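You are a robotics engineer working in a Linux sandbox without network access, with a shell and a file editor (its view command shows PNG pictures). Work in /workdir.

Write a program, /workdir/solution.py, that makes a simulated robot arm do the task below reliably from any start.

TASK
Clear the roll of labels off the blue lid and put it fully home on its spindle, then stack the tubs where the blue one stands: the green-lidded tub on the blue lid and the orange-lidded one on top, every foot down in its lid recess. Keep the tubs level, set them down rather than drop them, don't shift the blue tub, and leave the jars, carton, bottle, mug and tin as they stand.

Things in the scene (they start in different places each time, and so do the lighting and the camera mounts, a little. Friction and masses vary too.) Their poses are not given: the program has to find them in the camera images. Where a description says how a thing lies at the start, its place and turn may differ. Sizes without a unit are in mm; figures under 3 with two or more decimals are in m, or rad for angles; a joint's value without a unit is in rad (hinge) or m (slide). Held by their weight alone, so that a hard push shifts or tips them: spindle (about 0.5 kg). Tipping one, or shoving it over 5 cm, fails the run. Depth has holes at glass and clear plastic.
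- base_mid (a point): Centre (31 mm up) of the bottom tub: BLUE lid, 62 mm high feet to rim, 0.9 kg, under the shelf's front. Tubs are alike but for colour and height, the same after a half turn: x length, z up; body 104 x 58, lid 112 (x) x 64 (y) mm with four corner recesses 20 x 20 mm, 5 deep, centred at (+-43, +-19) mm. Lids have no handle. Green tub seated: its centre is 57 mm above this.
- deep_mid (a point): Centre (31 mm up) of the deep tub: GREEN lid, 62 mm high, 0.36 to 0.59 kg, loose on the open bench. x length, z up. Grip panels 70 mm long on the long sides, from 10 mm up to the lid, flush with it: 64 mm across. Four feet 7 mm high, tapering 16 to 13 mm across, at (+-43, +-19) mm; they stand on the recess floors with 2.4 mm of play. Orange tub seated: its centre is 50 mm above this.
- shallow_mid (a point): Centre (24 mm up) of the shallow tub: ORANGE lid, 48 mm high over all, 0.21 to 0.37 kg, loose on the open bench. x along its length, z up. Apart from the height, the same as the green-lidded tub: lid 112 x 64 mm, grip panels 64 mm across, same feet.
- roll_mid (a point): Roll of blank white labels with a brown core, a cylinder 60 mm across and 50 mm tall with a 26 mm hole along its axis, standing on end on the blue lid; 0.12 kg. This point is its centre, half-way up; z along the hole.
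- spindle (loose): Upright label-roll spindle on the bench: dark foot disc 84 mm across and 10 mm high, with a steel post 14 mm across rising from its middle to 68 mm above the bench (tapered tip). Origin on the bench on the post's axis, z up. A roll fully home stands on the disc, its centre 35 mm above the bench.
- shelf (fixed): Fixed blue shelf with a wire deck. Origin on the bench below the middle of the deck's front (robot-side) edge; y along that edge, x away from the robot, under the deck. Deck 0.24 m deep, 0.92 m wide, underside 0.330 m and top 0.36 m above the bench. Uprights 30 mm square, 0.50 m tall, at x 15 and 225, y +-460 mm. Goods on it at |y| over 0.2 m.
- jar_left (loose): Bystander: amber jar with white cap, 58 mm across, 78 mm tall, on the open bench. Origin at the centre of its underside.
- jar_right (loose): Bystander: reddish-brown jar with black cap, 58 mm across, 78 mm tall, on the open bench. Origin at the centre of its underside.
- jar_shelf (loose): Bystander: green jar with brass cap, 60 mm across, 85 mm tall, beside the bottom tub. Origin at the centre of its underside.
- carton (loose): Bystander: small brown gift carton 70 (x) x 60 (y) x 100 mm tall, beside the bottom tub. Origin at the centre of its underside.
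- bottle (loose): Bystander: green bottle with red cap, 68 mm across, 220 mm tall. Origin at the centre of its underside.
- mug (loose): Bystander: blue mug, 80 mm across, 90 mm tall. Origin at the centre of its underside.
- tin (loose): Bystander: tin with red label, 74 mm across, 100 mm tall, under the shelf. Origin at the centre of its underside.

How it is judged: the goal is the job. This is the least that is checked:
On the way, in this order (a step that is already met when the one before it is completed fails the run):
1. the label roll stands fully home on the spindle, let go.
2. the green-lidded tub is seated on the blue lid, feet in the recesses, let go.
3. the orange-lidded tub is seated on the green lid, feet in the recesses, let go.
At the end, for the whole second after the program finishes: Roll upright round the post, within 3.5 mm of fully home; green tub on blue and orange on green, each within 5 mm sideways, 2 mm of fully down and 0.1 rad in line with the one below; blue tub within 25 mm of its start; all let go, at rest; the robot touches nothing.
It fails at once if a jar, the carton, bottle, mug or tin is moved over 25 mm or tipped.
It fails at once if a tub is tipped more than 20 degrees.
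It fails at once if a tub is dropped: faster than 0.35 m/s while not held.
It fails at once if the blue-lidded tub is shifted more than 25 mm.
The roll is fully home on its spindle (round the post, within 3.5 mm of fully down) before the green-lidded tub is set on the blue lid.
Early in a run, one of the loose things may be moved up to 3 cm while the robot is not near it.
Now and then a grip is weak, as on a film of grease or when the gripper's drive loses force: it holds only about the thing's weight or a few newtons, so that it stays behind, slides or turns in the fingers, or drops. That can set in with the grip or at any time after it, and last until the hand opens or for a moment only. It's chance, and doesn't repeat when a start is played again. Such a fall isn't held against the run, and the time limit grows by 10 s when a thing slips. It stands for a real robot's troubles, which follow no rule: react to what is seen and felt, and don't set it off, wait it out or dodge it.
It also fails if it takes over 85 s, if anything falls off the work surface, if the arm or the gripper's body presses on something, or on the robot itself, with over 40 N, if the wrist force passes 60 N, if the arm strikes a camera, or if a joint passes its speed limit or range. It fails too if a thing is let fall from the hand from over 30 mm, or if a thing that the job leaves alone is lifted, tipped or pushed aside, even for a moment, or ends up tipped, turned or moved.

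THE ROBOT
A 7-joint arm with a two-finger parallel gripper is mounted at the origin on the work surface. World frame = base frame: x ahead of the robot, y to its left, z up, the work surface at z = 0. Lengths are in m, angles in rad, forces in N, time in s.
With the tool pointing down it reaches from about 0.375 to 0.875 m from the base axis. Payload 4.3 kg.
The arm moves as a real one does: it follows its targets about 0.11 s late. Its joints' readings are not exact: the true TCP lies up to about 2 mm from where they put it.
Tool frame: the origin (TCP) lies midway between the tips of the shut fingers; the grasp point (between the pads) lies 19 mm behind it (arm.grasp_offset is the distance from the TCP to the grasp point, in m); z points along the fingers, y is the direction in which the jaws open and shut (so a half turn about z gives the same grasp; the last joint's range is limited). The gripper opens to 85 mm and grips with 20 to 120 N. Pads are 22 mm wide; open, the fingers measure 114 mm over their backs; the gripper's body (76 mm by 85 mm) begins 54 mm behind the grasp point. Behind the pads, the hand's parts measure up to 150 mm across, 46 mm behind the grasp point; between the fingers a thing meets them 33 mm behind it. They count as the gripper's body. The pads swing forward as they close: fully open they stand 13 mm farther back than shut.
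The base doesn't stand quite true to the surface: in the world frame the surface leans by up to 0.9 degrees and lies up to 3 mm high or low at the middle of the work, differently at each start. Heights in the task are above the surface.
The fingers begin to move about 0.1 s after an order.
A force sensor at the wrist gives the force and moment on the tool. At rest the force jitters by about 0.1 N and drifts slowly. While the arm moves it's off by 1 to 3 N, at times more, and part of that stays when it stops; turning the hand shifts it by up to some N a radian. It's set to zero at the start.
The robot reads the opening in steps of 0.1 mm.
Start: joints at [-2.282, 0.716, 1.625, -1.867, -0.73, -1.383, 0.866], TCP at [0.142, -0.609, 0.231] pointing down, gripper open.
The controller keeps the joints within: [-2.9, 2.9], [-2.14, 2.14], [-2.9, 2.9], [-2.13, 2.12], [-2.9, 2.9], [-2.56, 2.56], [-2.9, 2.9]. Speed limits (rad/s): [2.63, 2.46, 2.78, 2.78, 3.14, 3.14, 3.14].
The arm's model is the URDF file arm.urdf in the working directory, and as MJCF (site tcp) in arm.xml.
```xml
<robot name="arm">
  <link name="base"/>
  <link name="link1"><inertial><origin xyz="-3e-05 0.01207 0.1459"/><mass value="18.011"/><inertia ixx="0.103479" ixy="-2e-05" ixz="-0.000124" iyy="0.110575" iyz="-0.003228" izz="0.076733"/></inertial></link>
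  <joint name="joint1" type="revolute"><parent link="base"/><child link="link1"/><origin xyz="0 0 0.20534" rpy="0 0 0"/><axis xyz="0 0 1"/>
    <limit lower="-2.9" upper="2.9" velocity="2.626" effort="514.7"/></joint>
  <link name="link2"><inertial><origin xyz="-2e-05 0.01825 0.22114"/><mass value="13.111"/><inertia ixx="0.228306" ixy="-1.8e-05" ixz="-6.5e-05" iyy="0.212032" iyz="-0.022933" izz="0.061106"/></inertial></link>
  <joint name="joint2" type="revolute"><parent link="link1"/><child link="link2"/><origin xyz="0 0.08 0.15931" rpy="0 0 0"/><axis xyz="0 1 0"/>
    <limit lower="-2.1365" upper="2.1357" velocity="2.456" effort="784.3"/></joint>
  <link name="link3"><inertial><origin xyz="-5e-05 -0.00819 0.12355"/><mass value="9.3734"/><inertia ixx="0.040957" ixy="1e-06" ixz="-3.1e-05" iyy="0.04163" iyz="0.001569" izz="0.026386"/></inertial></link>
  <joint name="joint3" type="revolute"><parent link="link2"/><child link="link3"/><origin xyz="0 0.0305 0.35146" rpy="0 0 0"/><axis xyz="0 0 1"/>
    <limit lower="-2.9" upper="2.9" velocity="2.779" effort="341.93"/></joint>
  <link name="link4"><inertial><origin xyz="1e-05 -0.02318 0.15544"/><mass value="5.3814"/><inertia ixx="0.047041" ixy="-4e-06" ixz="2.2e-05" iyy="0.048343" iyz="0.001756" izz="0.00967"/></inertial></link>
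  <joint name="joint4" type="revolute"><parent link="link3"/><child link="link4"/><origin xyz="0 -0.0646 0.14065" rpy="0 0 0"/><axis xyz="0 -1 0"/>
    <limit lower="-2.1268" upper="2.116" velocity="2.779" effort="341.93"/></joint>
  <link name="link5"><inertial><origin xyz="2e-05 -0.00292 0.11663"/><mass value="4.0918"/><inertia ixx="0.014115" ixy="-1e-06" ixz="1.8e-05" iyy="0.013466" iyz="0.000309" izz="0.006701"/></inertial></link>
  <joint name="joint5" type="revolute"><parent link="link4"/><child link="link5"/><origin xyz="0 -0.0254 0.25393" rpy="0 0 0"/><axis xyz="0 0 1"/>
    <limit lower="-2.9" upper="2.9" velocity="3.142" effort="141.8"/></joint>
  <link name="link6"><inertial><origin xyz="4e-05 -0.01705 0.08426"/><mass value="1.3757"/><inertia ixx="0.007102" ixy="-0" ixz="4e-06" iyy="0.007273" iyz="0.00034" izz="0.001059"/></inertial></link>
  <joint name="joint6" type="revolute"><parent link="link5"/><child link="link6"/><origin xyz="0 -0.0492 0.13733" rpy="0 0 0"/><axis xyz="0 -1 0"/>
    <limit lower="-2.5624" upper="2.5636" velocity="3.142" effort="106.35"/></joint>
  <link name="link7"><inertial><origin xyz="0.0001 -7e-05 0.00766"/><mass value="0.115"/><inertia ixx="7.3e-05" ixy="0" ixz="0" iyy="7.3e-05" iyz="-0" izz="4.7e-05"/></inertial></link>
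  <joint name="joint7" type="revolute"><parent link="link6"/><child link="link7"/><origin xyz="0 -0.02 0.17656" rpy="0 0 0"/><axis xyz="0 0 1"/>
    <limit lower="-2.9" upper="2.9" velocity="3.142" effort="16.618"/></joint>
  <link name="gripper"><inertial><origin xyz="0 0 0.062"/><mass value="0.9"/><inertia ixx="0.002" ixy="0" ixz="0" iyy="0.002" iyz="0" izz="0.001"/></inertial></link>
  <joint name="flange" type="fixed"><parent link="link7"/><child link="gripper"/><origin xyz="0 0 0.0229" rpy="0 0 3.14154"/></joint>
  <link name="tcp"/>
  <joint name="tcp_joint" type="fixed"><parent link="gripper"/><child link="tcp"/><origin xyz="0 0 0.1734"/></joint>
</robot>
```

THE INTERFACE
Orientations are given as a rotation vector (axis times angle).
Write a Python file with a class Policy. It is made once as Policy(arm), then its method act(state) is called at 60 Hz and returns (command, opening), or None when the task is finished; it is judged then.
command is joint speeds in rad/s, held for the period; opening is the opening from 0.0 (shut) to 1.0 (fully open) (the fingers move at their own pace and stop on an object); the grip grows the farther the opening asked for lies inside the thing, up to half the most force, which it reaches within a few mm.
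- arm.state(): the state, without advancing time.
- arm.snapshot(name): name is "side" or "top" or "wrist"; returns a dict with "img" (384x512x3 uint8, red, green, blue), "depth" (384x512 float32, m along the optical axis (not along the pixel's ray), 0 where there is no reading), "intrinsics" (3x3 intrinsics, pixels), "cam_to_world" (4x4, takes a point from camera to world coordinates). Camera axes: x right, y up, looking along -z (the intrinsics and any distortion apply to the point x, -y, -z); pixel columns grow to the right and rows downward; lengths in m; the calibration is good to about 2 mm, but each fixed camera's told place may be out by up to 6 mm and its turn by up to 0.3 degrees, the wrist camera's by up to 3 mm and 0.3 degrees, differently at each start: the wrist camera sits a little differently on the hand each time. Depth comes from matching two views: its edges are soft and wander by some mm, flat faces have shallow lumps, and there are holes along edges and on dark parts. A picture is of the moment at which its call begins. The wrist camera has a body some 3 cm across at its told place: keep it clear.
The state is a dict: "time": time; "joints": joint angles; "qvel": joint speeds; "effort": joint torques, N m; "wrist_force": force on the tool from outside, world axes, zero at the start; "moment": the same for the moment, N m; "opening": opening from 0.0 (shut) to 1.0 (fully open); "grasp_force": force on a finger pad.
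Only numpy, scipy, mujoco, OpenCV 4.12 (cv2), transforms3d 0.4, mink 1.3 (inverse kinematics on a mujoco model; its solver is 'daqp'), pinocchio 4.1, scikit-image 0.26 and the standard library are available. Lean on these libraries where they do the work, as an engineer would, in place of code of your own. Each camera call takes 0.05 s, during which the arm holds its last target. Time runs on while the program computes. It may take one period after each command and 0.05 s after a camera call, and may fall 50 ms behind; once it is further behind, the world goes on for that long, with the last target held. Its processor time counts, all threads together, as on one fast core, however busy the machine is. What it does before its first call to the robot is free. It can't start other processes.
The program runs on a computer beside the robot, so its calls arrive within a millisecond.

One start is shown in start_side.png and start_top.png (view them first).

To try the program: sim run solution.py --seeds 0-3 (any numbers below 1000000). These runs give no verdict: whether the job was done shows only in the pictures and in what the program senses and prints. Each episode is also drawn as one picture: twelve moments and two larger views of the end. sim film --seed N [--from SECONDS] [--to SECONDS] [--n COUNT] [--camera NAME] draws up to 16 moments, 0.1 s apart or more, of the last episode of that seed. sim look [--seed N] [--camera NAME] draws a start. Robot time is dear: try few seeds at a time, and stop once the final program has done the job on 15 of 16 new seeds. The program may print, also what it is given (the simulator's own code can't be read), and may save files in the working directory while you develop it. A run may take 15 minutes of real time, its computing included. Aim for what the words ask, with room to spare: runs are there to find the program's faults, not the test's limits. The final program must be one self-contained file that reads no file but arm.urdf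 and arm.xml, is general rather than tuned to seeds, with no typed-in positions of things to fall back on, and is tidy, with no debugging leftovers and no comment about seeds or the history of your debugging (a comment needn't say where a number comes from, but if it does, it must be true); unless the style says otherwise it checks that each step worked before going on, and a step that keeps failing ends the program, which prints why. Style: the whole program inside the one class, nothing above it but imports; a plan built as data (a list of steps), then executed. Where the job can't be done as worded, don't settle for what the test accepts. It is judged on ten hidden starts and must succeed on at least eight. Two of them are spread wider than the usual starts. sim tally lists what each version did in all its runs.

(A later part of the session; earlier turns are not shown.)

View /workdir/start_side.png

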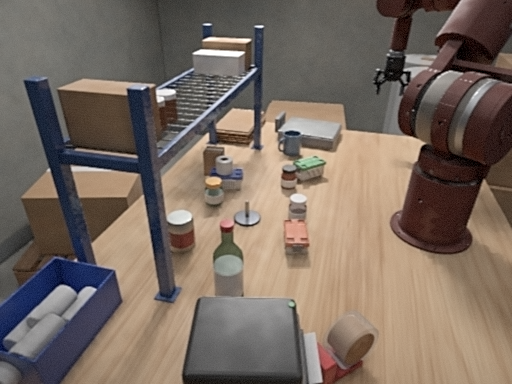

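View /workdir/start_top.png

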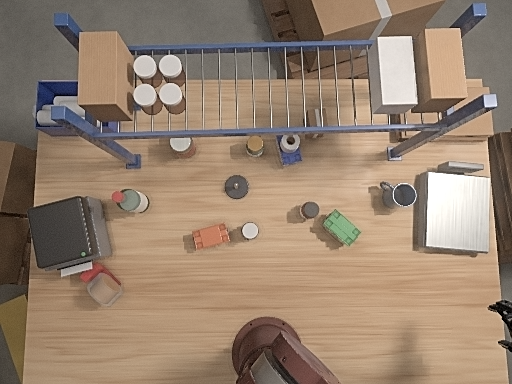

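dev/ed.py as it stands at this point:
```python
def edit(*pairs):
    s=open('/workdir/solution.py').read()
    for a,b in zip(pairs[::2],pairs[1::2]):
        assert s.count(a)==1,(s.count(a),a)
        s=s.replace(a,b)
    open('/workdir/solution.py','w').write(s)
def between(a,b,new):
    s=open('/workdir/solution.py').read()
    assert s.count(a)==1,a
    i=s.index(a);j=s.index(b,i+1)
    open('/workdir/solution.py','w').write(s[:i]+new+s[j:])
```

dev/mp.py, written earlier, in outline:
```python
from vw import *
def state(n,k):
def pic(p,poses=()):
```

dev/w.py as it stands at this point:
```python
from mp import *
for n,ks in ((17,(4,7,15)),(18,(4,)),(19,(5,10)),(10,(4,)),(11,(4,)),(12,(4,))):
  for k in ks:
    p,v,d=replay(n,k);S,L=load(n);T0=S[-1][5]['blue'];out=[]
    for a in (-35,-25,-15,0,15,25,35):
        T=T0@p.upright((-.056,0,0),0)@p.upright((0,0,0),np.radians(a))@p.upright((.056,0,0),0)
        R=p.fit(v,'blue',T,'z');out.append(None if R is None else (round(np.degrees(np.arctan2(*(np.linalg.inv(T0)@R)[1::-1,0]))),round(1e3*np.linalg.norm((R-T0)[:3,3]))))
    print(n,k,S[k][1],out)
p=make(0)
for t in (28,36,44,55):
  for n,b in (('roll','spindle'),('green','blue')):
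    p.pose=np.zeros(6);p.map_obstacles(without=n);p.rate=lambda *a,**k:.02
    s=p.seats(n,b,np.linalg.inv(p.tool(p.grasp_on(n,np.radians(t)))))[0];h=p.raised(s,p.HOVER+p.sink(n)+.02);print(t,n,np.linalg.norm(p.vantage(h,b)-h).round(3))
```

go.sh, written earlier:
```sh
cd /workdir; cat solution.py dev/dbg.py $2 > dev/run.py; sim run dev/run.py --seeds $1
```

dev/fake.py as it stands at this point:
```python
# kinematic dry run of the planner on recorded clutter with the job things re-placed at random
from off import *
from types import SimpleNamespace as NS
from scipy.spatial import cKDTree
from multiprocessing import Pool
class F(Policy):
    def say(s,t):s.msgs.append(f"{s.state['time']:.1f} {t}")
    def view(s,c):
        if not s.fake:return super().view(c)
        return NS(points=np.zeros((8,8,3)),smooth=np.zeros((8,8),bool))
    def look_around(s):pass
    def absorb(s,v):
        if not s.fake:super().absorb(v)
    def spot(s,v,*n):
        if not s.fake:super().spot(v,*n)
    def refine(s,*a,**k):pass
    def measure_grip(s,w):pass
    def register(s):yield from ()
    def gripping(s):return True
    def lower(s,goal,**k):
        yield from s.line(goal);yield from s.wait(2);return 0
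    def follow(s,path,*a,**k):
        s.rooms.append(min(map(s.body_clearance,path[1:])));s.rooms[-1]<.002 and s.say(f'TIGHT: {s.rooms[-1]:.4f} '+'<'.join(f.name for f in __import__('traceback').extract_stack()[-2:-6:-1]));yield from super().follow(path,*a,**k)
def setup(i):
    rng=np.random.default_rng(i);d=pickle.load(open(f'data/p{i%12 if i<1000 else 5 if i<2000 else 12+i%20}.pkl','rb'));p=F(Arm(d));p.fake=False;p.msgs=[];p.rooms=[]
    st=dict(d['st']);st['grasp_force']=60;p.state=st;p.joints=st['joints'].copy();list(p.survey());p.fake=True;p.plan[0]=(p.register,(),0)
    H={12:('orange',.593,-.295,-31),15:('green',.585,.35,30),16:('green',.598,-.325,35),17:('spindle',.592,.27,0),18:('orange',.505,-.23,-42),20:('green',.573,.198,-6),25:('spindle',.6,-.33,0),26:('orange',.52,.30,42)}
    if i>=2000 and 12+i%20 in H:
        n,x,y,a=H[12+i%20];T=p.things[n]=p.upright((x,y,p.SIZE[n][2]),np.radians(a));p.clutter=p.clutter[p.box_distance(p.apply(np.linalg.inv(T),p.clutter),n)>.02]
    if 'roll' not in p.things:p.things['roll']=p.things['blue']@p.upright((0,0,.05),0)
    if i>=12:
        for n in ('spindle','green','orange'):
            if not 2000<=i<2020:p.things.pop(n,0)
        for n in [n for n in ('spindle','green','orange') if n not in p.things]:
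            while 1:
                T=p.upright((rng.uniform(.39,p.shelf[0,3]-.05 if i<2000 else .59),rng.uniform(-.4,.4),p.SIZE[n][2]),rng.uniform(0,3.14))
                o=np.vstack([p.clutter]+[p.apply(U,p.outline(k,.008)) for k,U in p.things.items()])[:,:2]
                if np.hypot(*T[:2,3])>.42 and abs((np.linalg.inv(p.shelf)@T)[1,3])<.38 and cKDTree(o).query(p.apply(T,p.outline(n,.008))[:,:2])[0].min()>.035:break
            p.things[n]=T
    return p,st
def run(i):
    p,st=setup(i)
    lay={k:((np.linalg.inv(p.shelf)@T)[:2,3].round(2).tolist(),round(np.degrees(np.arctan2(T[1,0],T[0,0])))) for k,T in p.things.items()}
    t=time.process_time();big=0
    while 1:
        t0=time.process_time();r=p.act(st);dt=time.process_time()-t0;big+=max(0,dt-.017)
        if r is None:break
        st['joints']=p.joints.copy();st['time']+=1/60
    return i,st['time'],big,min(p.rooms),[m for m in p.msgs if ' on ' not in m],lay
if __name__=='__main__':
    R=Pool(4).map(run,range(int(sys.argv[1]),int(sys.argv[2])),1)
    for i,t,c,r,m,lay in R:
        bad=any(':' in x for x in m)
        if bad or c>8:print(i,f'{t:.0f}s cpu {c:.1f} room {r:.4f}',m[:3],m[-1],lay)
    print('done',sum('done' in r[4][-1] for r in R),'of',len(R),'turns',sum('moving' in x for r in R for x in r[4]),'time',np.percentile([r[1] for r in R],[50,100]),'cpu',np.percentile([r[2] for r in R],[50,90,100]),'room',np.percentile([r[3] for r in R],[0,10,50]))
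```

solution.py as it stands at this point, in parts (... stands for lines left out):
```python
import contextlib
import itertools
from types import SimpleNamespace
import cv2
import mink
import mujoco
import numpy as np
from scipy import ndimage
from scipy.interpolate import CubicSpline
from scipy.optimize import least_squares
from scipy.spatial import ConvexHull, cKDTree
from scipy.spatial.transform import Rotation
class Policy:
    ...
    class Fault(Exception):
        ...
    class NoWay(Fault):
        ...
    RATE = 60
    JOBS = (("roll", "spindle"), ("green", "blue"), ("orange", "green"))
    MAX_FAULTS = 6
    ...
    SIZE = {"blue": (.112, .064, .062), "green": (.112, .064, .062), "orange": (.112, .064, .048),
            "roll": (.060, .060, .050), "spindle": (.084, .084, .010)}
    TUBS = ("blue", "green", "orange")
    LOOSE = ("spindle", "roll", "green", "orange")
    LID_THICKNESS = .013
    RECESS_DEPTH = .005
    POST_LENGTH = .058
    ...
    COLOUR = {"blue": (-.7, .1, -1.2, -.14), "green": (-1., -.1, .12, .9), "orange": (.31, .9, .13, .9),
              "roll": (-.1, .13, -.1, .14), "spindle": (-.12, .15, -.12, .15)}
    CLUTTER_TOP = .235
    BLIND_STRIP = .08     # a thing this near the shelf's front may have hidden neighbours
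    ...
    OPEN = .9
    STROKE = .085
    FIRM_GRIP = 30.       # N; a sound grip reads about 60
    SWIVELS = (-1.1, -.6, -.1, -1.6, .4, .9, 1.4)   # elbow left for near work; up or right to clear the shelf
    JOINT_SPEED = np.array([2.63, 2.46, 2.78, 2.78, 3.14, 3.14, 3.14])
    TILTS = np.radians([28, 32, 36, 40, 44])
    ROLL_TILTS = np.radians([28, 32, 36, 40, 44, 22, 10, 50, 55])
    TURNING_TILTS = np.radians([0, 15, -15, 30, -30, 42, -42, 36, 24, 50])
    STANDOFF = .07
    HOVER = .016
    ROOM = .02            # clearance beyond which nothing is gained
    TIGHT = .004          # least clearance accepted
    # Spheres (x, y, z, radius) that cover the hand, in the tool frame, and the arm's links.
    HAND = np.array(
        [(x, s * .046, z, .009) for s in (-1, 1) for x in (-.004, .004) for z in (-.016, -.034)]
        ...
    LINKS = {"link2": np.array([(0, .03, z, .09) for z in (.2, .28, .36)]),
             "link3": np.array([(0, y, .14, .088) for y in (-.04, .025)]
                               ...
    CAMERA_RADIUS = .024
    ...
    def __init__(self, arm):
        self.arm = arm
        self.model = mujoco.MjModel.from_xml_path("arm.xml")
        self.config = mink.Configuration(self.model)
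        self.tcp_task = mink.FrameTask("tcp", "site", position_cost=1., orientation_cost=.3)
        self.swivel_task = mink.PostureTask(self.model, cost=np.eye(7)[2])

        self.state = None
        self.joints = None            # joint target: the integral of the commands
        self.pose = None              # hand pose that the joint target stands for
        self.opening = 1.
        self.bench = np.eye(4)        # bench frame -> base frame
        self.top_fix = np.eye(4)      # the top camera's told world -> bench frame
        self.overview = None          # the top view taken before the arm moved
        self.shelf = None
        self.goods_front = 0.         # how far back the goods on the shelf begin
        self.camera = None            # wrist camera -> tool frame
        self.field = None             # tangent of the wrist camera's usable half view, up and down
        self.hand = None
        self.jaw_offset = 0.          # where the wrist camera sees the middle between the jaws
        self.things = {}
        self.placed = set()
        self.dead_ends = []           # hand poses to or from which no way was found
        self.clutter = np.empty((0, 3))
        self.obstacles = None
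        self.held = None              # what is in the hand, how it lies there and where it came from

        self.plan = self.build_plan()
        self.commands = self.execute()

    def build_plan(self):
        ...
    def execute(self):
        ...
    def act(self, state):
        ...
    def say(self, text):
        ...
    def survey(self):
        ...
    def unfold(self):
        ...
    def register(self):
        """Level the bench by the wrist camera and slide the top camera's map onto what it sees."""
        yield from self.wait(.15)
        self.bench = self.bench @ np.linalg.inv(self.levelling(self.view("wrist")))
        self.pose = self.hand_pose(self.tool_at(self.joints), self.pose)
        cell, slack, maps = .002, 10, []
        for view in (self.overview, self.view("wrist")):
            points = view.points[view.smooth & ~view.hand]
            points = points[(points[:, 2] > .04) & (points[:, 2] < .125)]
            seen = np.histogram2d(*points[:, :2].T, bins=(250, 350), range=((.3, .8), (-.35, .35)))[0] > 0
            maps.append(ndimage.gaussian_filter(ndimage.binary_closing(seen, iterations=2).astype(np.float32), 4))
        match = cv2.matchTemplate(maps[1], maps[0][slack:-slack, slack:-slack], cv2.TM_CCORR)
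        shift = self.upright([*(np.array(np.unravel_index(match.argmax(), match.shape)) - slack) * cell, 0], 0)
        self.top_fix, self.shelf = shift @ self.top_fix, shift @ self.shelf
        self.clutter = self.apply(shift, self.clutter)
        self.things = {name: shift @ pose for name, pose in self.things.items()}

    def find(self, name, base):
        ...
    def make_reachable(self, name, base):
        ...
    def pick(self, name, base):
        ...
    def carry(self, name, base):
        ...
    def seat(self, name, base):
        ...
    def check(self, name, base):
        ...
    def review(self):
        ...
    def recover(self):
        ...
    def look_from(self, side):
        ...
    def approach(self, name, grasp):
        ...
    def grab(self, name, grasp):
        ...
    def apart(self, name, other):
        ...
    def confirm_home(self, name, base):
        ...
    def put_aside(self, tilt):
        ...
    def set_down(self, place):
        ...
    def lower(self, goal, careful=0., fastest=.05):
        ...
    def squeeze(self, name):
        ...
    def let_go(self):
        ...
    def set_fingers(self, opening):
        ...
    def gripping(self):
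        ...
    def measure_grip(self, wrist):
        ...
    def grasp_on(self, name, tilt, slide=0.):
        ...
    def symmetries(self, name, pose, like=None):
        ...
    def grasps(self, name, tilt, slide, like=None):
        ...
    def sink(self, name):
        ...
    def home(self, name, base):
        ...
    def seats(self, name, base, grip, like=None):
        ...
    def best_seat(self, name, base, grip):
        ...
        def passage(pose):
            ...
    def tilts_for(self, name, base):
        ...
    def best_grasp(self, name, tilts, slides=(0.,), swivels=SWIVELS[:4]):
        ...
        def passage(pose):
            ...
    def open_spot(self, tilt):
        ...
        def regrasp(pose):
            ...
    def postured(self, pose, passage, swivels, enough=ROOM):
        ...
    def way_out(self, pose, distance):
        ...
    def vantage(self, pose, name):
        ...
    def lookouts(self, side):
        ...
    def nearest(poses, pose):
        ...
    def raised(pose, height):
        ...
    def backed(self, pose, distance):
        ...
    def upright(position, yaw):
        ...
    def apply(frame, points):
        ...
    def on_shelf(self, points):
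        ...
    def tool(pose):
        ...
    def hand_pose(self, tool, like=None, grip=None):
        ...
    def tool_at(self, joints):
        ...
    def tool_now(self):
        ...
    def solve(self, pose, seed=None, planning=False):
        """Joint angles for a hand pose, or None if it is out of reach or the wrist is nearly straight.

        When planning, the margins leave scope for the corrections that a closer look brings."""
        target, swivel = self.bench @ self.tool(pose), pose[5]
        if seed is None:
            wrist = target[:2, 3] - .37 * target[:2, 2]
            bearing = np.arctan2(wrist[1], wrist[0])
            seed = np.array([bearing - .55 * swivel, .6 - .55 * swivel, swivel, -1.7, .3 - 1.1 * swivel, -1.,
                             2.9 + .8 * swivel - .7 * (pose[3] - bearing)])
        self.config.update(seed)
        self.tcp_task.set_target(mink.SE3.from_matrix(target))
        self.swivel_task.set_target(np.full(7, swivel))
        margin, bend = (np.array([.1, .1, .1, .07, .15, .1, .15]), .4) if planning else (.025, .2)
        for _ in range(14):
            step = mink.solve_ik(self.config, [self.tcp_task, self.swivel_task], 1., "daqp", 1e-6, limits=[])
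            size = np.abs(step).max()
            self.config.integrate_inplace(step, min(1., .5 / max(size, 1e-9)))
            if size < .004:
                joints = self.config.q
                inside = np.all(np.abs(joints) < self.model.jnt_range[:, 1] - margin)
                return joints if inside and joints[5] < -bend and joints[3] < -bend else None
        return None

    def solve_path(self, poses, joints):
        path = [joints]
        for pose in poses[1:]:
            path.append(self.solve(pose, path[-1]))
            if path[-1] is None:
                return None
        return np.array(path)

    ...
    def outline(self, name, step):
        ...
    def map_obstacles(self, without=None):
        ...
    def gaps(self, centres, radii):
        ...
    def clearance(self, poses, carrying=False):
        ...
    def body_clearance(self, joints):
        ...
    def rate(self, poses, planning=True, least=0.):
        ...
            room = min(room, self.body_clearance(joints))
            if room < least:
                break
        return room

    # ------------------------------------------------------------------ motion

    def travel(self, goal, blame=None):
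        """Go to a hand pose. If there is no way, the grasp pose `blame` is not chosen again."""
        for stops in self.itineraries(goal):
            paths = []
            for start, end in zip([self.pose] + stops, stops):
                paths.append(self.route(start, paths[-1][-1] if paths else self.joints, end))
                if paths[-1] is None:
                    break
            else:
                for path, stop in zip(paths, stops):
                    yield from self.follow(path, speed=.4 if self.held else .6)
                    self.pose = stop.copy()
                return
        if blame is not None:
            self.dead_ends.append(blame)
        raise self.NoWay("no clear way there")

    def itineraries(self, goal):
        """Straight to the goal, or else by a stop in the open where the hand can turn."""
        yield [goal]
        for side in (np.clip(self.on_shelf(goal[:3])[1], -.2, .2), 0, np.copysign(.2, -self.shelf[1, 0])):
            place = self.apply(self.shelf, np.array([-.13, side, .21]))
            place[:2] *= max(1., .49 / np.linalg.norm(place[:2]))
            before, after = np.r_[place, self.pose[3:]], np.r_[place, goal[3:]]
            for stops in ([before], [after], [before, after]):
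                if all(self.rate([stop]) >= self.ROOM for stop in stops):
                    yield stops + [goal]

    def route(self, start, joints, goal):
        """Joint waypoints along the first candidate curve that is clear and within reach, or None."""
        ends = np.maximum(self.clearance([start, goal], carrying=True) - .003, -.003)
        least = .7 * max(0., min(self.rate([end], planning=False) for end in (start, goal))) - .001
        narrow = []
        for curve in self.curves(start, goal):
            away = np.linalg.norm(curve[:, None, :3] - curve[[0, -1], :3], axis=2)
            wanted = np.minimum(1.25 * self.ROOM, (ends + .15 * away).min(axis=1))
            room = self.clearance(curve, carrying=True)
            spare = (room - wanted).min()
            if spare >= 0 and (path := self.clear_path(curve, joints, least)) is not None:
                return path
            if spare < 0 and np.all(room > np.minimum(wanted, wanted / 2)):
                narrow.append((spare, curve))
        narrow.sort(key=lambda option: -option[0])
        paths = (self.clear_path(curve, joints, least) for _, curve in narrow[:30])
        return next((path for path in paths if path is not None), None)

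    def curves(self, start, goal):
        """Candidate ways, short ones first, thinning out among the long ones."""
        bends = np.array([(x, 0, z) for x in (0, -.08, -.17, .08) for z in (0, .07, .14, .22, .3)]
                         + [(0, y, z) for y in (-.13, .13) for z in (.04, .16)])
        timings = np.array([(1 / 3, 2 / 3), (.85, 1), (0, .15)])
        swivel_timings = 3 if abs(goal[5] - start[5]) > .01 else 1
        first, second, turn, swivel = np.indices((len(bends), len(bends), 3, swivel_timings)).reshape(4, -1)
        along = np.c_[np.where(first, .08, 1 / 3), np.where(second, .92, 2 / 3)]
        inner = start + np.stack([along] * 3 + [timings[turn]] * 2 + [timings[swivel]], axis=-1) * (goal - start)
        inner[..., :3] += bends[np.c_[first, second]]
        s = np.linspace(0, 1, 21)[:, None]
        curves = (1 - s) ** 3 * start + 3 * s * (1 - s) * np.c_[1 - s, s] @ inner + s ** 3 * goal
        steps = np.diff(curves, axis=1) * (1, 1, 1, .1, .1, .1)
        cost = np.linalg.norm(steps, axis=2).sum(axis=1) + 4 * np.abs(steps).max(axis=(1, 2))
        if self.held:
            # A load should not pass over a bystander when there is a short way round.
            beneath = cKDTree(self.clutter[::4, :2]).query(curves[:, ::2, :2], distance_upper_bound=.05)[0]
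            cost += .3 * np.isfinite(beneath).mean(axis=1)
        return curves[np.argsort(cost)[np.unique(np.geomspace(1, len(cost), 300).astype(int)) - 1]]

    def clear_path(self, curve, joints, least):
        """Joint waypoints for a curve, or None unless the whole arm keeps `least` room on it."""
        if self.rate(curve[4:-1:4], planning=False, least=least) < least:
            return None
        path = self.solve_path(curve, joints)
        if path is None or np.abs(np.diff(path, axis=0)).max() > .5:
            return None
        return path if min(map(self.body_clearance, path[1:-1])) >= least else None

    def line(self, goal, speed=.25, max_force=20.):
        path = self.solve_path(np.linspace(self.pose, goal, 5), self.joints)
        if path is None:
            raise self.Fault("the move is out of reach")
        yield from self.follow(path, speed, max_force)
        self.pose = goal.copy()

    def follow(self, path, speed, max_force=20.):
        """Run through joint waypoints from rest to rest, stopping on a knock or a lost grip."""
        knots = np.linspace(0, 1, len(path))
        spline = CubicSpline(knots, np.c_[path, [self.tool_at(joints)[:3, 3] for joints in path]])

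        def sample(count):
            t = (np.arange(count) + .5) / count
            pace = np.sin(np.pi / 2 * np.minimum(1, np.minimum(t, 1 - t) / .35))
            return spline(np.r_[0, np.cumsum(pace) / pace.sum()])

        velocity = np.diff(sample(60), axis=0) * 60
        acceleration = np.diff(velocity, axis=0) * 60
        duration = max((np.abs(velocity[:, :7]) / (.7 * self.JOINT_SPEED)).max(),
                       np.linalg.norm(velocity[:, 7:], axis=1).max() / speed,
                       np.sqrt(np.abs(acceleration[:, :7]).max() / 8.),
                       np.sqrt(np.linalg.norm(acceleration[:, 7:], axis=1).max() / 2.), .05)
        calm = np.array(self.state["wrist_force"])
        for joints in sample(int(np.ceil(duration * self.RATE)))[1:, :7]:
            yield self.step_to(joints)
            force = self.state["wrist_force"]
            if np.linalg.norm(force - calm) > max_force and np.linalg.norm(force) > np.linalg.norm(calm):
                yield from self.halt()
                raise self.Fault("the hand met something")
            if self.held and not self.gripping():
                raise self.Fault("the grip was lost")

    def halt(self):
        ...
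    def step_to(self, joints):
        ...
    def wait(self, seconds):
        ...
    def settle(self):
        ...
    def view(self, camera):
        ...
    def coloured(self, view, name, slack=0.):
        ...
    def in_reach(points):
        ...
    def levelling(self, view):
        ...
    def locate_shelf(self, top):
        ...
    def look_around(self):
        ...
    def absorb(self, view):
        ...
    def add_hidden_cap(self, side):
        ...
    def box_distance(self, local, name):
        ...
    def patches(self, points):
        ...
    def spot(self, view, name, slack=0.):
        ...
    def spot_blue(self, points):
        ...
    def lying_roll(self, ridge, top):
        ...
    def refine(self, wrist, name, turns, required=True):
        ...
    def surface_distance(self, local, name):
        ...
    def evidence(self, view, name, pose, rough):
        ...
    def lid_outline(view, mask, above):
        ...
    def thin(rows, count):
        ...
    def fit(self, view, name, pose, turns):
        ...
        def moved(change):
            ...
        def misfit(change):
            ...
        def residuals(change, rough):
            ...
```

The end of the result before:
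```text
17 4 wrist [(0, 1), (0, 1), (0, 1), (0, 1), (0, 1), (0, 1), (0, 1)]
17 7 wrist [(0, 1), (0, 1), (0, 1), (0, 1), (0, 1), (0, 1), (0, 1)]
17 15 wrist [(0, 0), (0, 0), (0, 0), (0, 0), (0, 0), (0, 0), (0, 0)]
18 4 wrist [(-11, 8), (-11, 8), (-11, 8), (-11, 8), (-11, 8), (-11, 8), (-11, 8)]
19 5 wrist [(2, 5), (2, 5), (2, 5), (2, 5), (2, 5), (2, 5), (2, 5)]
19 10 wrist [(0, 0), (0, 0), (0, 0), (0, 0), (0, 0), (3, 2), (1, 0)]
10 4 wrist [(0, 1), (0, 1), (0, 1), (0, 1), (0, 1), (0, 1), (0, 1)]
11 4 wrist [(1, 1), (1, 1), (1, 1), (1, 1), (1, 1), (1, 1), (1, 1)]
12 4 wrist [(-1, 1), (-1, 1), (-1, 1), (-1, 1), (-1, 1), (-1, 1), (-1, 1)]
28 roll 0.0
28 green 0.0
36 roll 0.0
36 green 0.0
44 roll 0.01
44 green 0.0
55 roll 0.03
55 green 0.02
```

```bash
cd /workdir/dev; python - <<'E'
from ed import *
edit('''        cell, slack, maps = .002, 10, []
        for view in (self.overview, self.view("wrist")):''','''        cell, slack, maps, wrist = .002, 10, [], self.view("wrist")
        for view in (self.overview, wrist):''',
'''        self.things = {name: shift @ pose for name, pose in self.things.items()}
''','''        self.things = {name: shift @ pose for name, pose in self.things.items()}
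        self.refine(wrist, "blue", "z", required=False)
''')
E
cd ..; for s in 226 213; do bash dev/go.sh $s 2>&1 | cut -c1-170; done
```

```text
seed 226: ran (76.83 s, 12.13 s of it while the program computed)
  peaks (forces smoothed over 0.04 s; joint_speed as a share of its limit): {'wrist_N': 15.01, 'joint_speed': 0.71}
  printed:
    log 20
      2.6 s     fit#5 blue [593.7 -41.5  62.1] yaw 5.7 up [0. 0.] moved [ 2.1 -8.6 -1.3]
      3.8 s     grasp roll [ 0.61  -0.033  0.088] [ 45.  55. -34.] slide 0.0 room 0.0121
      3.8 s     grasp roll [ 0.61  -0.033  0.088] [ 45.  55. -34.] slide 0.0 room 0.0121
      7.2 s     fit#10 roll [599.1 -38.4 110.7] yaw 55.4 up [ 0.004 -0.008] moved [-4.  -4.5  0.1]
      7.2 s     fit#10 blue [589.3 -41.9  61. ] yaw 3.8 up [0. 0.] moved [-4.4 -0.5 -1.2]
      9.8 s     fit#11 roll [600.3 -38.4 126.4] yaw 45.1 up [-0.005  0.006] moved [-0.7  1.2 -0.7]
     13.6 s     fit#12 roll [560.5 254.7 159.4] yaw 0.1 up [-0.005 -0.004] moved [-0.1  0.   0.1]
     13.6 s     fit#12 spindle [603.9 254.5  10.7] yaw 29.1 up [0. 0.] moved [-2.1  0.1 -0.6]
     19.6 s     lower short -1.6 err [-0.   0.5 -1.7] F [0.4 2.5 7.4]
     20.5 s     fit#13 roll [603.1 255.1  60. ] yaw 0.0 up [ 0.002 -0.002] moved [-0.7  0.1  1. ]
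     20.5 s  roll on spindle: 0.9 mm aside, -0.7 mm up, turned 0.000 rad, leaning 0.003 rad
     20.5 s     grasp green [ 0.345 -0.398  0.034] [ 53.  28. -63.] slide 0.0 room 0.0180
     20.5 s     grasp green [ 0.345 -0.398  0.034] [ 53.  28. -63.] slide 0.0 room 0.0180
     20.5 s  pick green: no clear way there
     23.1 s     grasp green [ 0.346 -0.397  0.037] [ 57.  36. -63.] slide 0.0 room 0.0196
     23.1 s     grasp green [ 0.346 -0.397  0.037] [ 57.  36. -63.] slide 0.0 room 0.0196
     23.1 s  pick green: no clear way there
     25.4 s     grasp green [ 0.348 -0.396  0.045] [ 55.  44. -63.] slide 0.0 room 0.0185
     25.4 s     grasp green [ 0.348 -0.396  0.045] [ 55.  44. -63.] slide 0.0 room 0.0185
     25.4 s  pick green: no clear way there
     27.7 s     grasp green none
     27.7 s     grasp green [ 0.34  -0.407  0.033] [ 57.  -0. -63.] slide 0 room 0.0160
     27.7 s  moving the green to an open spot first
     27.7 s  make_reachable green: no clear way there
     29.0 s     grasp green none
     29.0 s     grasp green [ 0.343 -0.403  0.033] [ 56.  15. -63.] slide 0 room 0.0160
     29.0 s  moving the green to an open spot first
     29.0 s  make_reachable green: no clear way there
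     32.0 s     grasp green none
     32.0 s     grasp green [ 0.338 -0.412  0.033] [ 56. -15. -34.] slide 0 room 0.0160
     32.0 s  moving the green to an open spot first
     35.4 s     fit#26 green [ 336.  -407.8   60. ] yaw 55.6 up [0.006 0.003] moved [-0.3 -1.4 -0.6]
     37.9 s     fit#27 green [ 338.3 -409.5   78.6] yaw 55.7 up [-0.004  0.004] moved [ 0.8 -0.5  1.7]
     38.7 s     fit#29 green [ 283.2 -312.5   86.1] yaw 52.1 up [ 0.004 -0.003] moved [ 0.1  0.1 -0.2]
     40.9 s     lower short -0.4 err [ 0.6  0.  -0.6] F [ 2.8  6.2 13.9]
     41.7 s     grasp green [ 0.291 -0.31   0.031] [ 52.  28. -63.] slide 0.0 room 0.0186
     43.3 s     fit#30 green [ 282.4 -314.3   60.5] yaw 52.3 up [0.01  0.004] moved [-2.6 -4.  -0.7]
     45.8 s     fit#31 green [ 281.7 -315.4   78.2] yaw 52.2 up [0.002 0.009] moved [-0.3  0.1  1.3]
     48.1 s     fit#32 green [578.5 -41.4 156.2] yaw 3.9 up [ 0.001 -0.   ] moved [-0.1  0.2  0.1]
     48.1 s     fit#32 blue [592.7 -42.3  61.4] yaw 3.8 up [0. 0.] moved [ 3.4 -0.4  0.4]
     51.4 s     lower short -0.3 err [ 0.4  0.4 -0.4] F [2.9 2.  3.1]
     52.3 s     fit#33 green [592.9 -42.5 117.7] yaw 3.5 up [0.011 0.003] moved [-0.2 -0.5 -0.3]
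     52.3 s  green on blue: 0.3 mm aside, -0.8 mm up, turned 0.005 rad, leaning 0.012 rad
     53.9 s     grasp orange [0.484 0.093 0.031] [77. 44. -6.] slide 0.0 room 0.0048
     53.9 s     grasp orange [0.489 0.112 0.036] [77. 50. 23.] slide 0.018 room 0.0105
     53.9 s  moving the orange to an open spot first
     58.1 s     fit#38 orange [474.1  79.1  46.6] yaw 76.2 up [0.    0.007] moved [-0.9 -8.  -0.5]
     60.6 s     fit#39 orange [475.5  80.5  63.4] yaw 76.2 up [-0.005  0.006] moved [2.  1.4 1.2]
     62.2 s     fit#41 orange [384.3  27.8  69.5] yaw 79.1 up [ 0.013 -0.006] moved [-0.3  0.  -0.1]
     64.5 s     lower short -0.9 err [ 0.5 -0.1 -1. ] F [-2.1 -1.1 10.8]
     65.3 s     grasp orange [0.394 0.038 0.021] [ 79.  36. -34.] slide 0.0 room 0.0200
     66.2 s     fit#42 orange [389.6  26.4  46.8] yaw 78.5 up [0.009 0.007] moved [-0.7 -3.7 -0.5]
     68.7 s     fit#43 orange [393.2  26.5  64.4] yaw 78.7 up [-0.01  -0.002] moved [ 1.  -0.   1.3]
     71.1 s     fit#44 orange [580.5 -39.7 198. ] yaw 3.9 up [0.033 0.001] moved [ 0.1  0.1 -0.6]
     71.1 s     fit#44 green [593.  -42.2 117.8] yaw 3.5 up [0.011 0.003] moved [0.  0.3 0.1]
     74.3 s     lower short 0.0 err [ 0.4  0.3 -0.1] F [2.  1.4 4.8]
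     75.2 s     fit#45 orange [593.6 -42.6 160.7] yaw 3.3 up [ 0.014 -0.002] moved [-0.3 -0.7  0.1]
     75.2 s  orange on green: 0.5 mm aside, -0.0 mm up, turned 0.002 rad, leaning 0.006 rad
     75.5 s  green on blue: 0.3 mm aside, -0.7 mm up, turned 0.005 rad, leaning 0.012 rad
     75.5 s  done
seed 226 drawn, picture: /workdir/pics/film_63_226.png
1 run
seed 213: ran (29.82 s, 2.02 s of it while the program computed)
  peaks (forces smoothed over 0.04 s; joint_speed as a share of its limit): {'wrist_N': 19.15, 'joint_speed': 0.7}
  printed:
    log 21
      2.8 s     fit#5 blue [538.9  74.5  61.9] yaw 0.1 up [0. 0.] moved [ 1.  -8.8 -1.9]
      2.8 s     grasp roll [0.541 0.076 0.084] [ 15.  28. -63.] slide 0.0 room 0.0200
      2.8 s     grasp roll [0.541 0.076 0.084] [ 15.  28. -63.] slide 0.0 room 0.0200
      4.2 s     fit#8 roll [532.5  73.8 111.9] yaw 7.9 up [-0.001 -0.005] moved [-1.6 -1.1 -0.2]
      4.2 s     fit#8 blue [539.   74.7  62.1] yaw 1.4 up [0. 0.] moved [0.1 0.1 0.2]
      6.5 s     WEAK 29
      6.8 s     fit#9 roll [531.9  77.2 127.5] yaw 15.3 up [-0.008 -0.004] moved [-1.3  1.5  1.2]
      6.8 s  pick roll: the grip is weak
      7.1 s     fit#10 roll [531.7  77.2 127. ] yaw 15.2 up [-0.004 -0.003] moved [-0.  -0.1 -0.1]
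      8.8 s     lower short 0.0 err [ 0.4  0.5 -0. ] F [ 2.5  0.5 -0.1]
      9.6 s     grasp roll [0.543 0.077 0.084] [ 15.  28. -63.] slide 0.0 room 0.0200
      9.6 s     grasp roll [0.543 0.077 0.084] [ 15.  28. -63.] slide 0.0 room 0.0200
     10.3 s     fit#13 roll [532.8  74.3 112. ] yaw 34.0 up [-0.005 -0.003] moved [-2.7 -1.4 -0.2]
     10.3 s     fit#13 blue [539.   74.7  62.1] yaw 1.2 up [0. 0.] moved [-0.1  0.  -0. ]
     12.9 s     fit#14 roll [533.2  77.8 129. ] yaw 15.3 up [-0.004 -0.003] moved [-0.8  1.5  0.7]
     15.1 s     fit#15 roll [ 422.5 -324.8  158.1] yaw 14.8 up [0. 0.] moved [-0.1  0.1 -0.1]
     15.1 s     fit#15 spindle [ 428.1 -317.1    8.1] yaw 106.7 up [0. 0.] moved [ 1.7  1.  -0.8]
     20.6 s     lower short -0.0 err [ 0.5  0.1 -0.1] F [-0.8 -2.7 14.1]
     21.5 s     fit#16 roll [ 428.  -317.5   58. ] yaw 15.0 up [0.004 0.004] moved [-0.5 -0.4  0.1]
     21.5 s  roll on spindle: 0.4 mm aside, -0.0 mm up, turned 0.000 rad, leaning 0.005 rad
     23.7 s     grasp green none
     23.7 s     grasp green none
     23.7 s  make_reachable green: no grasp is both clear and within reach
     24.5 s     grasp green none
     24.5 s     grasp green none
     24.5 s  make_reachable green: no grasp is both clear and within reach
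     25.3 s     grasp green none
     25.3 s     grasp green none
     25.3 s  make_reachable green: no grasp is both clear and within reach
     26.1 s     grasp green none
     26.1 s     grasp green none
     26.1 s  make_reachable green: no grasp is both clear and within reach
     26.9 s     grasp green none
     26.9 s     grasp green none
     26.9 s  make_reachable green: no grasp is both clear and within reach
     27.7 s     grasp green none
     27.7 s     grasp green none
     27.7 s  make_reachable green: no grasp is both clear and within reach
     28.5 s  giving up: 'make_reachable green' keeps failing (no grasp is both clear and within reach)
seed 213 drawn, picture: /workdir/pics/film_64_213.png
1 run
```

```bash
cd /workdir/dev; cat > w.py <<'E'
from mp import *
np.set_printoptions(precision=3,suppress=True)
p=state(21,-1);p.goods_front=.032;p.pose[5]=p.joints[2];print({k:desc(T) for k,T in p.things.items()},p.on_shelf(p.things['green'][:3,3]))
p.map_obstacles(without='green');G=[]
def who(q):
    out={'hand':p.gaps(p.apply(p.tool_at(q),p.hand[:,:3]),p.hand[:,3]).min()}
    for l,s in p.LINKS.items():
        b=p.config.data.body(l);c=p.apply(np.linalg.inv(p.bench),s[:,:3]@b.xmat.reshape(3,3).T+b.xpos);g=p.gaps(c,s[:,3]);out[l+str(p.on_shelf(c[g.argmin()]).round(2))]=g.min()
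    k=min(out,key=out.get);return k,round(out[k],3)
for t in (42,46,50,55):
  for g in p.grasps('green',np.radians(t),-.018):
    if abs(g[3])>1.5:continue
    for s in (-1.9,-1.6,-1.35,-1.1,-.85,-.6):
      g[5]=s;q=p.solve(g);q0=p.config.q.copy()
      print(t,np.degrees(g[3]).round(),s,q0,q is not None and who(q),p.solve(g,None,True) is not None)
    G=[g]
a=pic(p,G)
S,L=load(20);k=[i for i,s in enumerate(S) if s[0]>20.4][2];p=state(20,k);p.goods_front=.032;p.pose[5]=p.joints[2];p.field=.55;print(p.pose,p.joints);p.map_obstacles()
goal=np.r_[.345,-.398,.104,np.radians([53,28]),-1.1]
for side in (.25,0,-.3):
    for lo in list(p.lookouts(side))[:2]:
        t=time.process_time();r=p.route(p.pose,p.joints,lo);print(side,lo,r is not None,p.route(lo,p.solve(lo),goal) is not None,time.process_time()-t)
for st in p.itineraries(goal):print(st)
cv2.imwrite('pics/a.png',np.hstack([a,pic(p,[p.pose,goal])]))
E
python w.py
```

View /workdir/pics/a.png

```text
{'blue': '[538.959  74.696  62.064] yaw 1.19 up [0. 0.]', 'spindle': '[ 428.072 -317.105    8.059] yaw 106.71 up [0. 0.]', 'orange': '[425.644  -8.23   48.826] yaw 125.87 up [0. 0.]', 'green': '[599.936 372.056  64.553] yaw 31.63 up [0. 0.]', 'roll': '[ 428.027 -317.501   58.012] yaw 15.01 up [0.004 0.004]'} [0.151 0.342 0.065]
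42 32.0 -1.9 [ 1.097  2.064 -1.9   -1.828  2.647 -1.586  2.173] ('link5[-0.01  0.37  0.36]', np.float64(-0.012)) False
42 32.0 -1.6 [ 1.179  1.809 -1.6   -1.787  2.474 -1.347  1.941] ('link5[-0.04  0.31  0.38]', np.float64(-0.019)) True
42 32.0 -1.35 [ 1.184  1.569 -1.35  -1.772  2.358 -1.122  1.739] ('link5[-0.03  0.3   0.38]', np.float64(-0.025)) True
42 32.0 -1.1 [ 1.126  1.335 -1.1   -1.778  2.284 -0.899  1.527] ('link5[-0.02  0.28  0.39]', np.float64(-0.03)) True
42 32.0 -0.85 [ 1.011  1.134 -0.85  -1.804  2.271 -0.706  1.294] ('link5[-0.02  0.26  0.38]', np.float64(-0.034)) True
42 32.0 -0.6 [ 0.85   0.979 -0.6   -1.852  2.337 -0.56   1.016] ('link5[-0.02  0.23  0.38]', np.float64(-0.04)) True
46 32.0 -1.9 [ 1.108  2.111 -1.9   -1.885  2.743 -1.582  2.175] False False
46 32.0 -1.6 [ 1.192  1.848 -1.6   -1.843  2.581 -1.366  1.912] ('link5[-0.01  0.34  0.37]', np.float64(-0.007)) True
46 32.0 -1.35 [ 1.193  1.599 -1.35  -1.829  2.479 -1.159  1.673] ('link5[-0.05  0.28  0.37]', np.float64(-0.013)) True
46 32.0 -1.1 [ 1.127  1.357 -1.1   -1.837  2.425 -0.957  1.419] ('link5[-0.04  0.26  0.37]', np.float64(-0.02)) True
46 32.0 -0.85 [ 1.004  1.152 -0.85  -1.867  2.432 -0.79   1.145] ('link5[-0.04  0.24  0.37]', np.float64(-0.025)) True
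46 32.0 -0.6 [ 0.836  0.998 -0.6   -1.919  2.507 -0.675  0.845] ('link5[-0.04  0.21  0.36]', np.float64(-0.023)) True
50 32.0 -1.9 [ 1.119  2.164 -1.9   -1.937  2.843 -1.574  2.186] False False
50 32.0 -1.6 [ 1.204  1.894 -1.6   -1.895  2.693 -1.386  1.895] ('link5[-0.02  0.3   0.37]', np.float64(0.002)) True
50 32.0 -1.35 [ 1.201  1.637 -1.35  -1.883  2.6   -1.204  1.622] ('link5[-0.01  0.28  0.37]', np.float64(-0.009)) True
50 32.0 -1.1 [ 1.13   1.388 -1.1   -1.892  2.557 -1.029  1.333] ('link5[0.   0.25 0.36]', np.float64(-0.019)) True
50 32.0 -0.85 [ 0.999  1.18  -0.85  -1.924  2.569 -0.891  1.034] ('link5[0.   0.21 0.35]', np.float64(-0.021)) True
50 32.0 -0.6 [ 0.827  1.027 -0.6   -1.976  2.632 -0.8    0.733] ('link5[-0.    0.18  0.33]', np.float64(-0.018)) True
55 32.0 -1.9 [ 1.133  2.238 -1.9   -1.995  2.971 -1.554  2.213] False False
55 32.0 -1.6 [ 1.22   1.962 -1.6   -1.955  2.836 -1.408  1.891] ('link5[-0.04  0.29  0.36]', np.float64(0.023)) False
55 32.0 -1.35 [ 1.213  1.697 -1.35  -1.943  2.752 -1.265  1.583] ('link5[-0.03  0.26  0.36]', np.float64(0.009)) False
55 32.0 -1.1 [ 1.134  1.44  -1.1   -1.953  2.711 -1.131  1.259] ('link5[-0.02  0.22  0.35]', np.float64(0.002)) True
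55 32.0 -0.85 [ 0.997  1.228 -0.85  -1.984  2.713 -1.027  0.943] ('link5[-0.02  0.19  0.33]', np.float64(0.002)) True
55 32.0 -0.6 [ 0.821  1.075 -0.6   -2.033  2.75  -0.962  0.645] ('link5[-0.03  0.18  0.33]', np.float64(0.006)) True
[ 0.557  0.253  0.082  0.     0.969 -1.6  ] [ 1.456  1.962 -1.6   -2.012  2.439 -0.94   2.496]
0.25 [ 0.356  0.187  0.27   0.616  0.35  -1.1  ] False True 1.8243864430000087
0.25 [ 0.389  0.21   0.27   0.616  0.35  -1.1  ] False True 1.7129190429999994
0 [ 0.411  0.006  0.27   0.146  0.35  -1.1  ] False True 2.0869213109999976
0 [ 0.451  0.012  0.27   0.146  0.35  -1.1  ] False True 2.086946123000004
-0.3 [ 0.509 -0.223  0.27  -0.29   0.35  -1.1  ] False True 1.7058381540000056
-0.3 [ 0.547 -0.235  0.27  -0.29   0.35  -1.1  ] False True 1.2014338709999919
[array([ 0.345, -0.398,  0.104,  0.925,  0.489, -1.1  ])]
[array([ 0.478, -0.206,  0.21 ,  0.925,  0.489, -1.1  ]), array([ 0.345, -0.398,  0.104,  0.925,  0.489, -1.1  ])]
[array([ 0.49 , -0.019,  0.21 ,  0.925,  0.489, -1.1  ]), array([ 0.345, -0.398,  0.104,  0.925,  0.489, -1.1  ])]
[array([ 0.478, -0.206,  0.21 ,  0.925,  0.489, -1.1  ]), array([ 0.345, -0.398,  0.104,  0.925,  0.489, -1.1  ])]
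```

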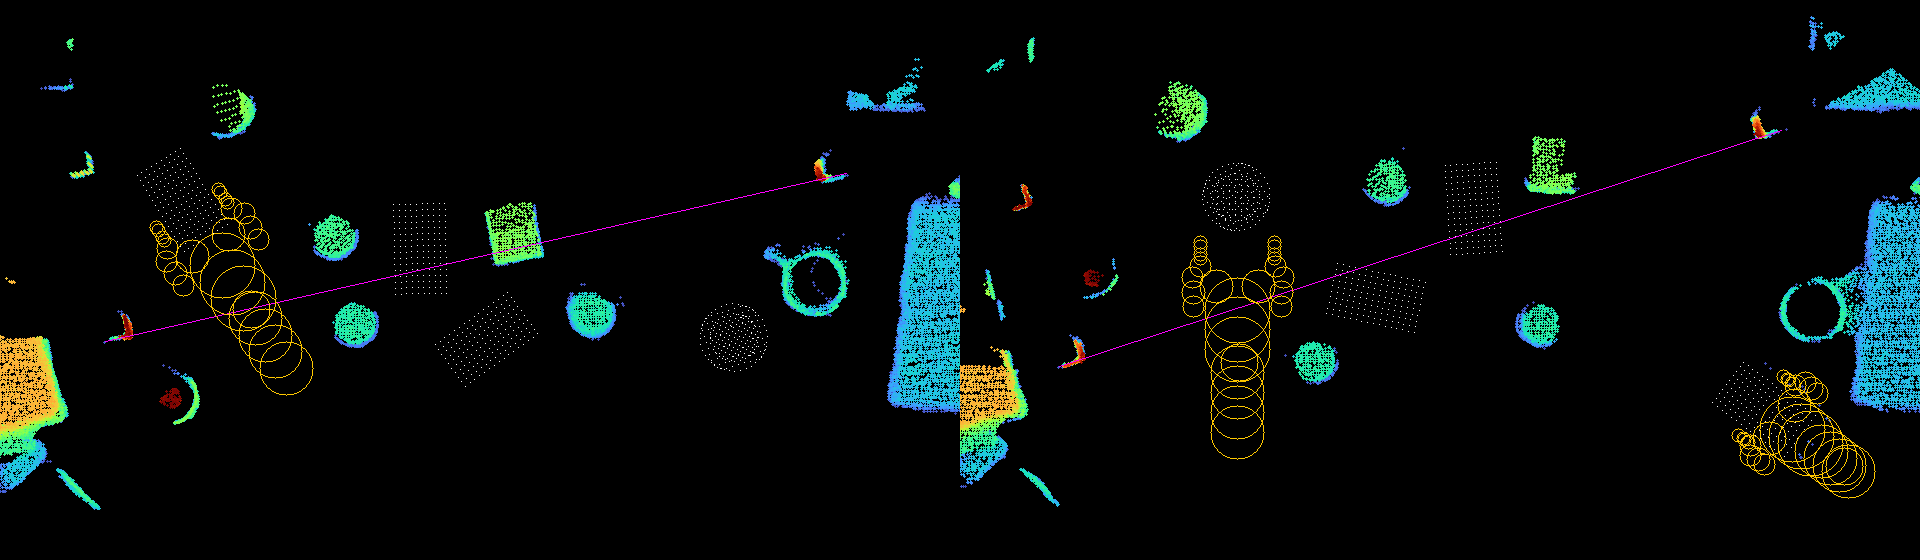

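```bash
cd /workdir/dev; cp ../solution.py v2.py; python - <<'E'
from ed import *
between('    def travel(self, goal, blame=None):','    def curves(self','''    def travel(self, goal, blame=None):
        """Go to a hand pose. If there is no way, the grasp pose `blame` is not chosen again."""
        ends = np.array([self.pose, goal])
        end_rooms = np.maximum(self.clearance(ends, carrying=True) - .003, -.003)
        least = .7 * max(0., min(self.rate([end], planning=False) for end in ends)) - .001

        def wanted(poses):
            away = np.linalg.norm(poses[:, None, :3] - ends[:, :3], axis=2)
            return np.minimum(1.25 * self.ROOM, (end_rooms + .15 * away).min(axis=1))

        legs = self.sweep(goal, wanted, least) or self.detour(goal, wanted, least)
        if legs is None:
            if blame is not None:
                self.dead_ends.append(blame)
            raise self.NoWay("no clear way there")
        for stop, path in legs:
            yield from self.follow(path, speed=.4 if self.held else .6)
            self.pose = stop.copy()

    def sweep(self, goal, wanted, least):
        """One smooth leg to the goal, as [(goal, joint waypoints)], or None.

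        The hand and its load should have the room `wanted`; the whole arm must have `least`."""
        roomy, narrow = 0, []
        for curve in self.curves(self.pose, goal):
            need, room = wanted(curve), self.clearance(curve, carrying=True)
            spare = (room - need).min()
            if spare >= 0:
                if (path := self.clear_path(curve, least)) is not None:
                    return [(goal, path)]
                if (roomy := roomy + 1) > 60:
                    break
            elif np.all(room > np.minimum(need, need / 2)):
                narrow.append((spare, curve))
        narrow.sort(key=lambda option: -option[0])
        paths = (self.clear_path(curve, least) for _, curve in narrow[:15])
        return next(([(goal, path)] for path in paths if path is not None), None)

    def detour(self, goal, wanted, least):
        """Straight legs to the goal, found by growing random trees from both ends, or None."""
        scale = np.array([1, 1, 1, .15, .3, .1])
        spread = .08 / scale * (1, 1, 1, 1, self.held is None, 1)
        deepest = max(-self.BLIND_STRIP, *self.on_shelf(np.array([self.pose, goal])[:, :3])[:, 0])

        def reach(node, end):
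            """A node as far along the straight leg to `end` as is clear."""
            poses = np.linspace(node.pose, end, int(np.linalg.norm((end - node.pose) * scale) / .012) + 2)
            need, path = wanted(poses), [node.path[-1]]
            for pose, clear in zip(poses[1:], (self.clearance(poses, True) > np.minimum(need, .7 * need))[1:]):
                joints = self.solve(pose, path[-1]) if clear else None
                if joints is None or np.abs(joints - path[-1]).max() > .3 or self.body_clearance(joints) < least:
                    break
                path.append(joints)
            return SimpleNamespace(pose=poses[len(path) - 1], path=np.array(path), arrived=len(path) == len(poses),
                                   trail=node.trail + [poses[len(path) - 1]])

        def grow(tree, end):
            node = reach(min(tree, key=lambda other: np.linalg.norm((other.pose - end) * scale)), end)
            if len(node.path) > 1:
                tree.append(node)
            return node

        trees = [[SimpleNamespace(pose=pose, path=[joints], trail=[pose])]
                 for pose, joints in ((self.pose, self.joints), (goal, self.solve(goal)))]
        for turn in range(0 if trees[1][0].path[0] is None else 500):
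            tree, other = trees[turn % 2], trees[1 - turn % 2]
            sample = self.random.normal(tree[self.random.integers(len(tree))].pose, spread)
            sample[2] = np.clip(sample[2], min(self.pose[2], goal[2]), .35)
            if self.on_shelf(sample[:3])[0] > deepest or np.linalg.norm(sample[:2]) < .36:
                continue
            new = grow(tree, sample)
            if len(new.path) > 1 and (met := grow(other, new.pose)).arrived:
                ahead, behind = (met, new) if turn % 2 else (new, met)
                stops, nodes = ahead.trail[1:] + behind.trail[-2::-1], trees[0][:1]
                while stops:
                    shortcuts = ((i, reach(nodes[-1], stops[i])) for i in reversed(range(len(stops))))
                    index, node = next(((i, node) for i, node in shortcuts if node.arrived), (0, None))
                    if node is None:
                        break
                    stops, nodes = stops[index + 1:], nodes + [node]
                else:
                    return [(node.pose, node.path) for node in nodes[1:]]
        return None

''')
edit('def clear_path(self, curve, joints, least):','def clear_path(self, curve, least):',
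'path = self.solve_path(curve, joints)','path = self.solve_path(curve)',
'self.solve_path(np.linspace(self.pose, goal, 5), self.joints)','self.solve_path(np.linspace(self.pose, goal, 5))',
'''    def solve_path(self, poses, joints):
        path = [joints]''','''    def solve_path(self, poses):
        path = [self.joints]''',
'''        self.state = None
''','''        self.random = np.random.default_rng(0)

        self.state = None
''',
'''np.eye(7)[2])

        self.random''','''np.eye(7)[2])
        self.random''',
'[0, 15, -15, 30, -30, 42, -42, 36, 24, 50]','[0, 15, -15, 30, -30, 42, -42, 36, 24, 49, 53]',
'[.1, .1, .1, .07, .15, .1, .15]','[.1, .1, .1, .07, .1, .1, .15]')
s=open('fake.py').read()
s=s.replace("15:('green',.585,.35,30)","15:('green',.603,.372,31.6)").replace("17:('spindle',.592,.27,0)","17:('spindle',.607,.254,0)")
s=s.replace("    def follow(","""    def detour(s,*a):
        t=time.process_time();r=super().detour(*a);s.det.append((r and len(r),round(time.process_time()-t,1)));return r
    def follow(""").replace("p.rooms=[]","p.rooms=[];p.det=[]").replace("if ' on ' not in m],lay","if ' on ' not in m],p.det").replace("if bad or c>8:","if bad or c>8 or lay:")
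open('fake.py','w').write(s)
E
export OMP_NUM_THREADS=1 OPENBLAS_NUM_THREADS=1; F() { python fake.py $@ | sed 's/no grasp is both clear and within reach/NOGRASP/g; s/moving the \(\w*\) to an open spot first/mv \1/g; s/make_reachable/mr/g' | cut -c1-300; }; F 2000 2020; F 0 120; F 2020 2140 | grep -v 'NOGRASP) \[\]'
```

```text
2003 55s cpu 18.4 room 0.0084 ['13.5 mv green', '35.2 mv orange', '54.6 done'] 54.6 done [(None, 4.3), (6, 3.3), (3, 0.5)]
2004 17s cpu 2.8 room 0.0205 ['13.8 mr green: NOGRASP', '14.3 mr green: NOGRASP', '14.8 mr green: NOGRASP'] 16.8 giving up: 'mr green' keeps failing (NOGRASP) []
2006 33s cpu 7.7 room 0.0122 ['2.1 mv roll', '29.7 mr orange: NOGRASP', '30.2 mr orange: NOGRASP'] 32.7 giving up: 'mr orange' keeps failing (NOGRASP) []
2007 41s cpu 8.3 room 0.0089 ['21.5 mv orange', '41.4 done'] 41.4 done [(3, 2.9)]
2009 31s cpu 3.2 room 0.0158 ['31.4 done'] 31.4 done [(2, 0.3)]
2013 58s cpu 9.0 room 0.0144 ['3.3 mv roll', '20.7 mv green', '38.5 mv orange'] 57.5 done []
2014 55s cpu 7.9 room 0.0138 ['11.7 mv green', '29.0 mv orange', '55.4 done'] 55.4 done [(3, 0.4)]
2019 45s cpu 7.4 room 0.0053 ['23.3 mv orange', '44.6 done'] 44.6 done [(3, 0.2)]
done 18 of 20 turns 25 time [41.6917 57.5167] cpu [ 4.0893  8.3269 18.4199] room [0.0053 0.0088 0.015 ]
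60 50s cpu 4.3 room 0.0116 ['20.5 mv orange', '49.8 done'] 49.8 done [(2, 0.4)]
done 120 of 120 turns 128 time [37.6583 49.7667] cpu [2.9444 3.8438 4.6175] room [0.0054 0.014  0.0175]
2026 17s cpu 6.2 room 0.0207 ['3.0 mr roll: no room for the hand at the spindle', '5.7 mr roll: no room for the hand at the spindle', '8.3 mr roll: no room for the hand at the spindle'] 16.7 giving up: 'mr roll' keeps failing (no room for the hand at the spindle) []
2036 50s cpu 8.3 room 0.0058 ['11.8 mv green', '31.7 mv orange', '49.7 done'] 49.7 done []
2076 71s cpu 35.5 room 0.0126 ['7.2 carry roll: no clear way there', '16.1 carry roll: no clear way there', '25.2 carry roll: no clear way there'] 71.2 giving up: 'carry roll' keeps failing (no clear way there) [(None, 2.5), (None, 2.7), (None, 2.0), (None, 2.9), (None, 3.3), (None, 2.4)]
2083 39s cpu 6.6 room 0.0149 ['11.6 mv green', '36.0 mr orange: NOGRASP', '36.5 mr orange: NOGRASP'] 39.0 giving up: 'mr orange' keeps failing (NOGRASP) [(2, 0.2), (3, 0.5)]
2086 61s cpu 10.0 room 0.0075 ['3.1 mv roll', '24.0 mv green', '42.1 mv orange'] 60.9 done [(3, 1.0)]
2087 42s cpu 6.4 room 0.0131 ['15.4 mv green', '42.2 done'] 42.2 done [(2, 1.5)]
2097 48s cpu 10.1 room 0.0145 ['24.5 mv orange', '48.1 done'] 48.1 done [(2, 1.1), (3, 0.5), (3, 1.9)]
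2106 35s cpu 7.8 room 0.0156 ['11.8 mv green', '32.1 mr orange: NOGRASP', '32.6 mr orange: NOGRASP'] 35.1 giving up: 'mr orange' keeps failing (NOGRASP) [(None, 2.0)]
2110 49s cpu 5.3 room 0.0211 ['22.7 mv orange', '48.9 done'] 48.9 done [(3, 0.9)]
2114 55s cpu 12.4 room 0.0082 ['14.2 mv green', '35.5 mv orange', '55.4 done'] 55.4 done [(None, 3.4), (5, 2.1)]
2126 64s cpu 18.7 room 0.0133 ['3.0 mv roll', '10.8 pick roll: NOGRASP', '11.3 mv roll'] 64.4 done [(2, 0.6), (None, 2.0), (3, 2.5)]
done 75 of 120 turns 98 time [36.5917 71.1667] cpu [ 3.9044  5.3844 35.4774] room [0.0039 0.0107 0.0168]
```

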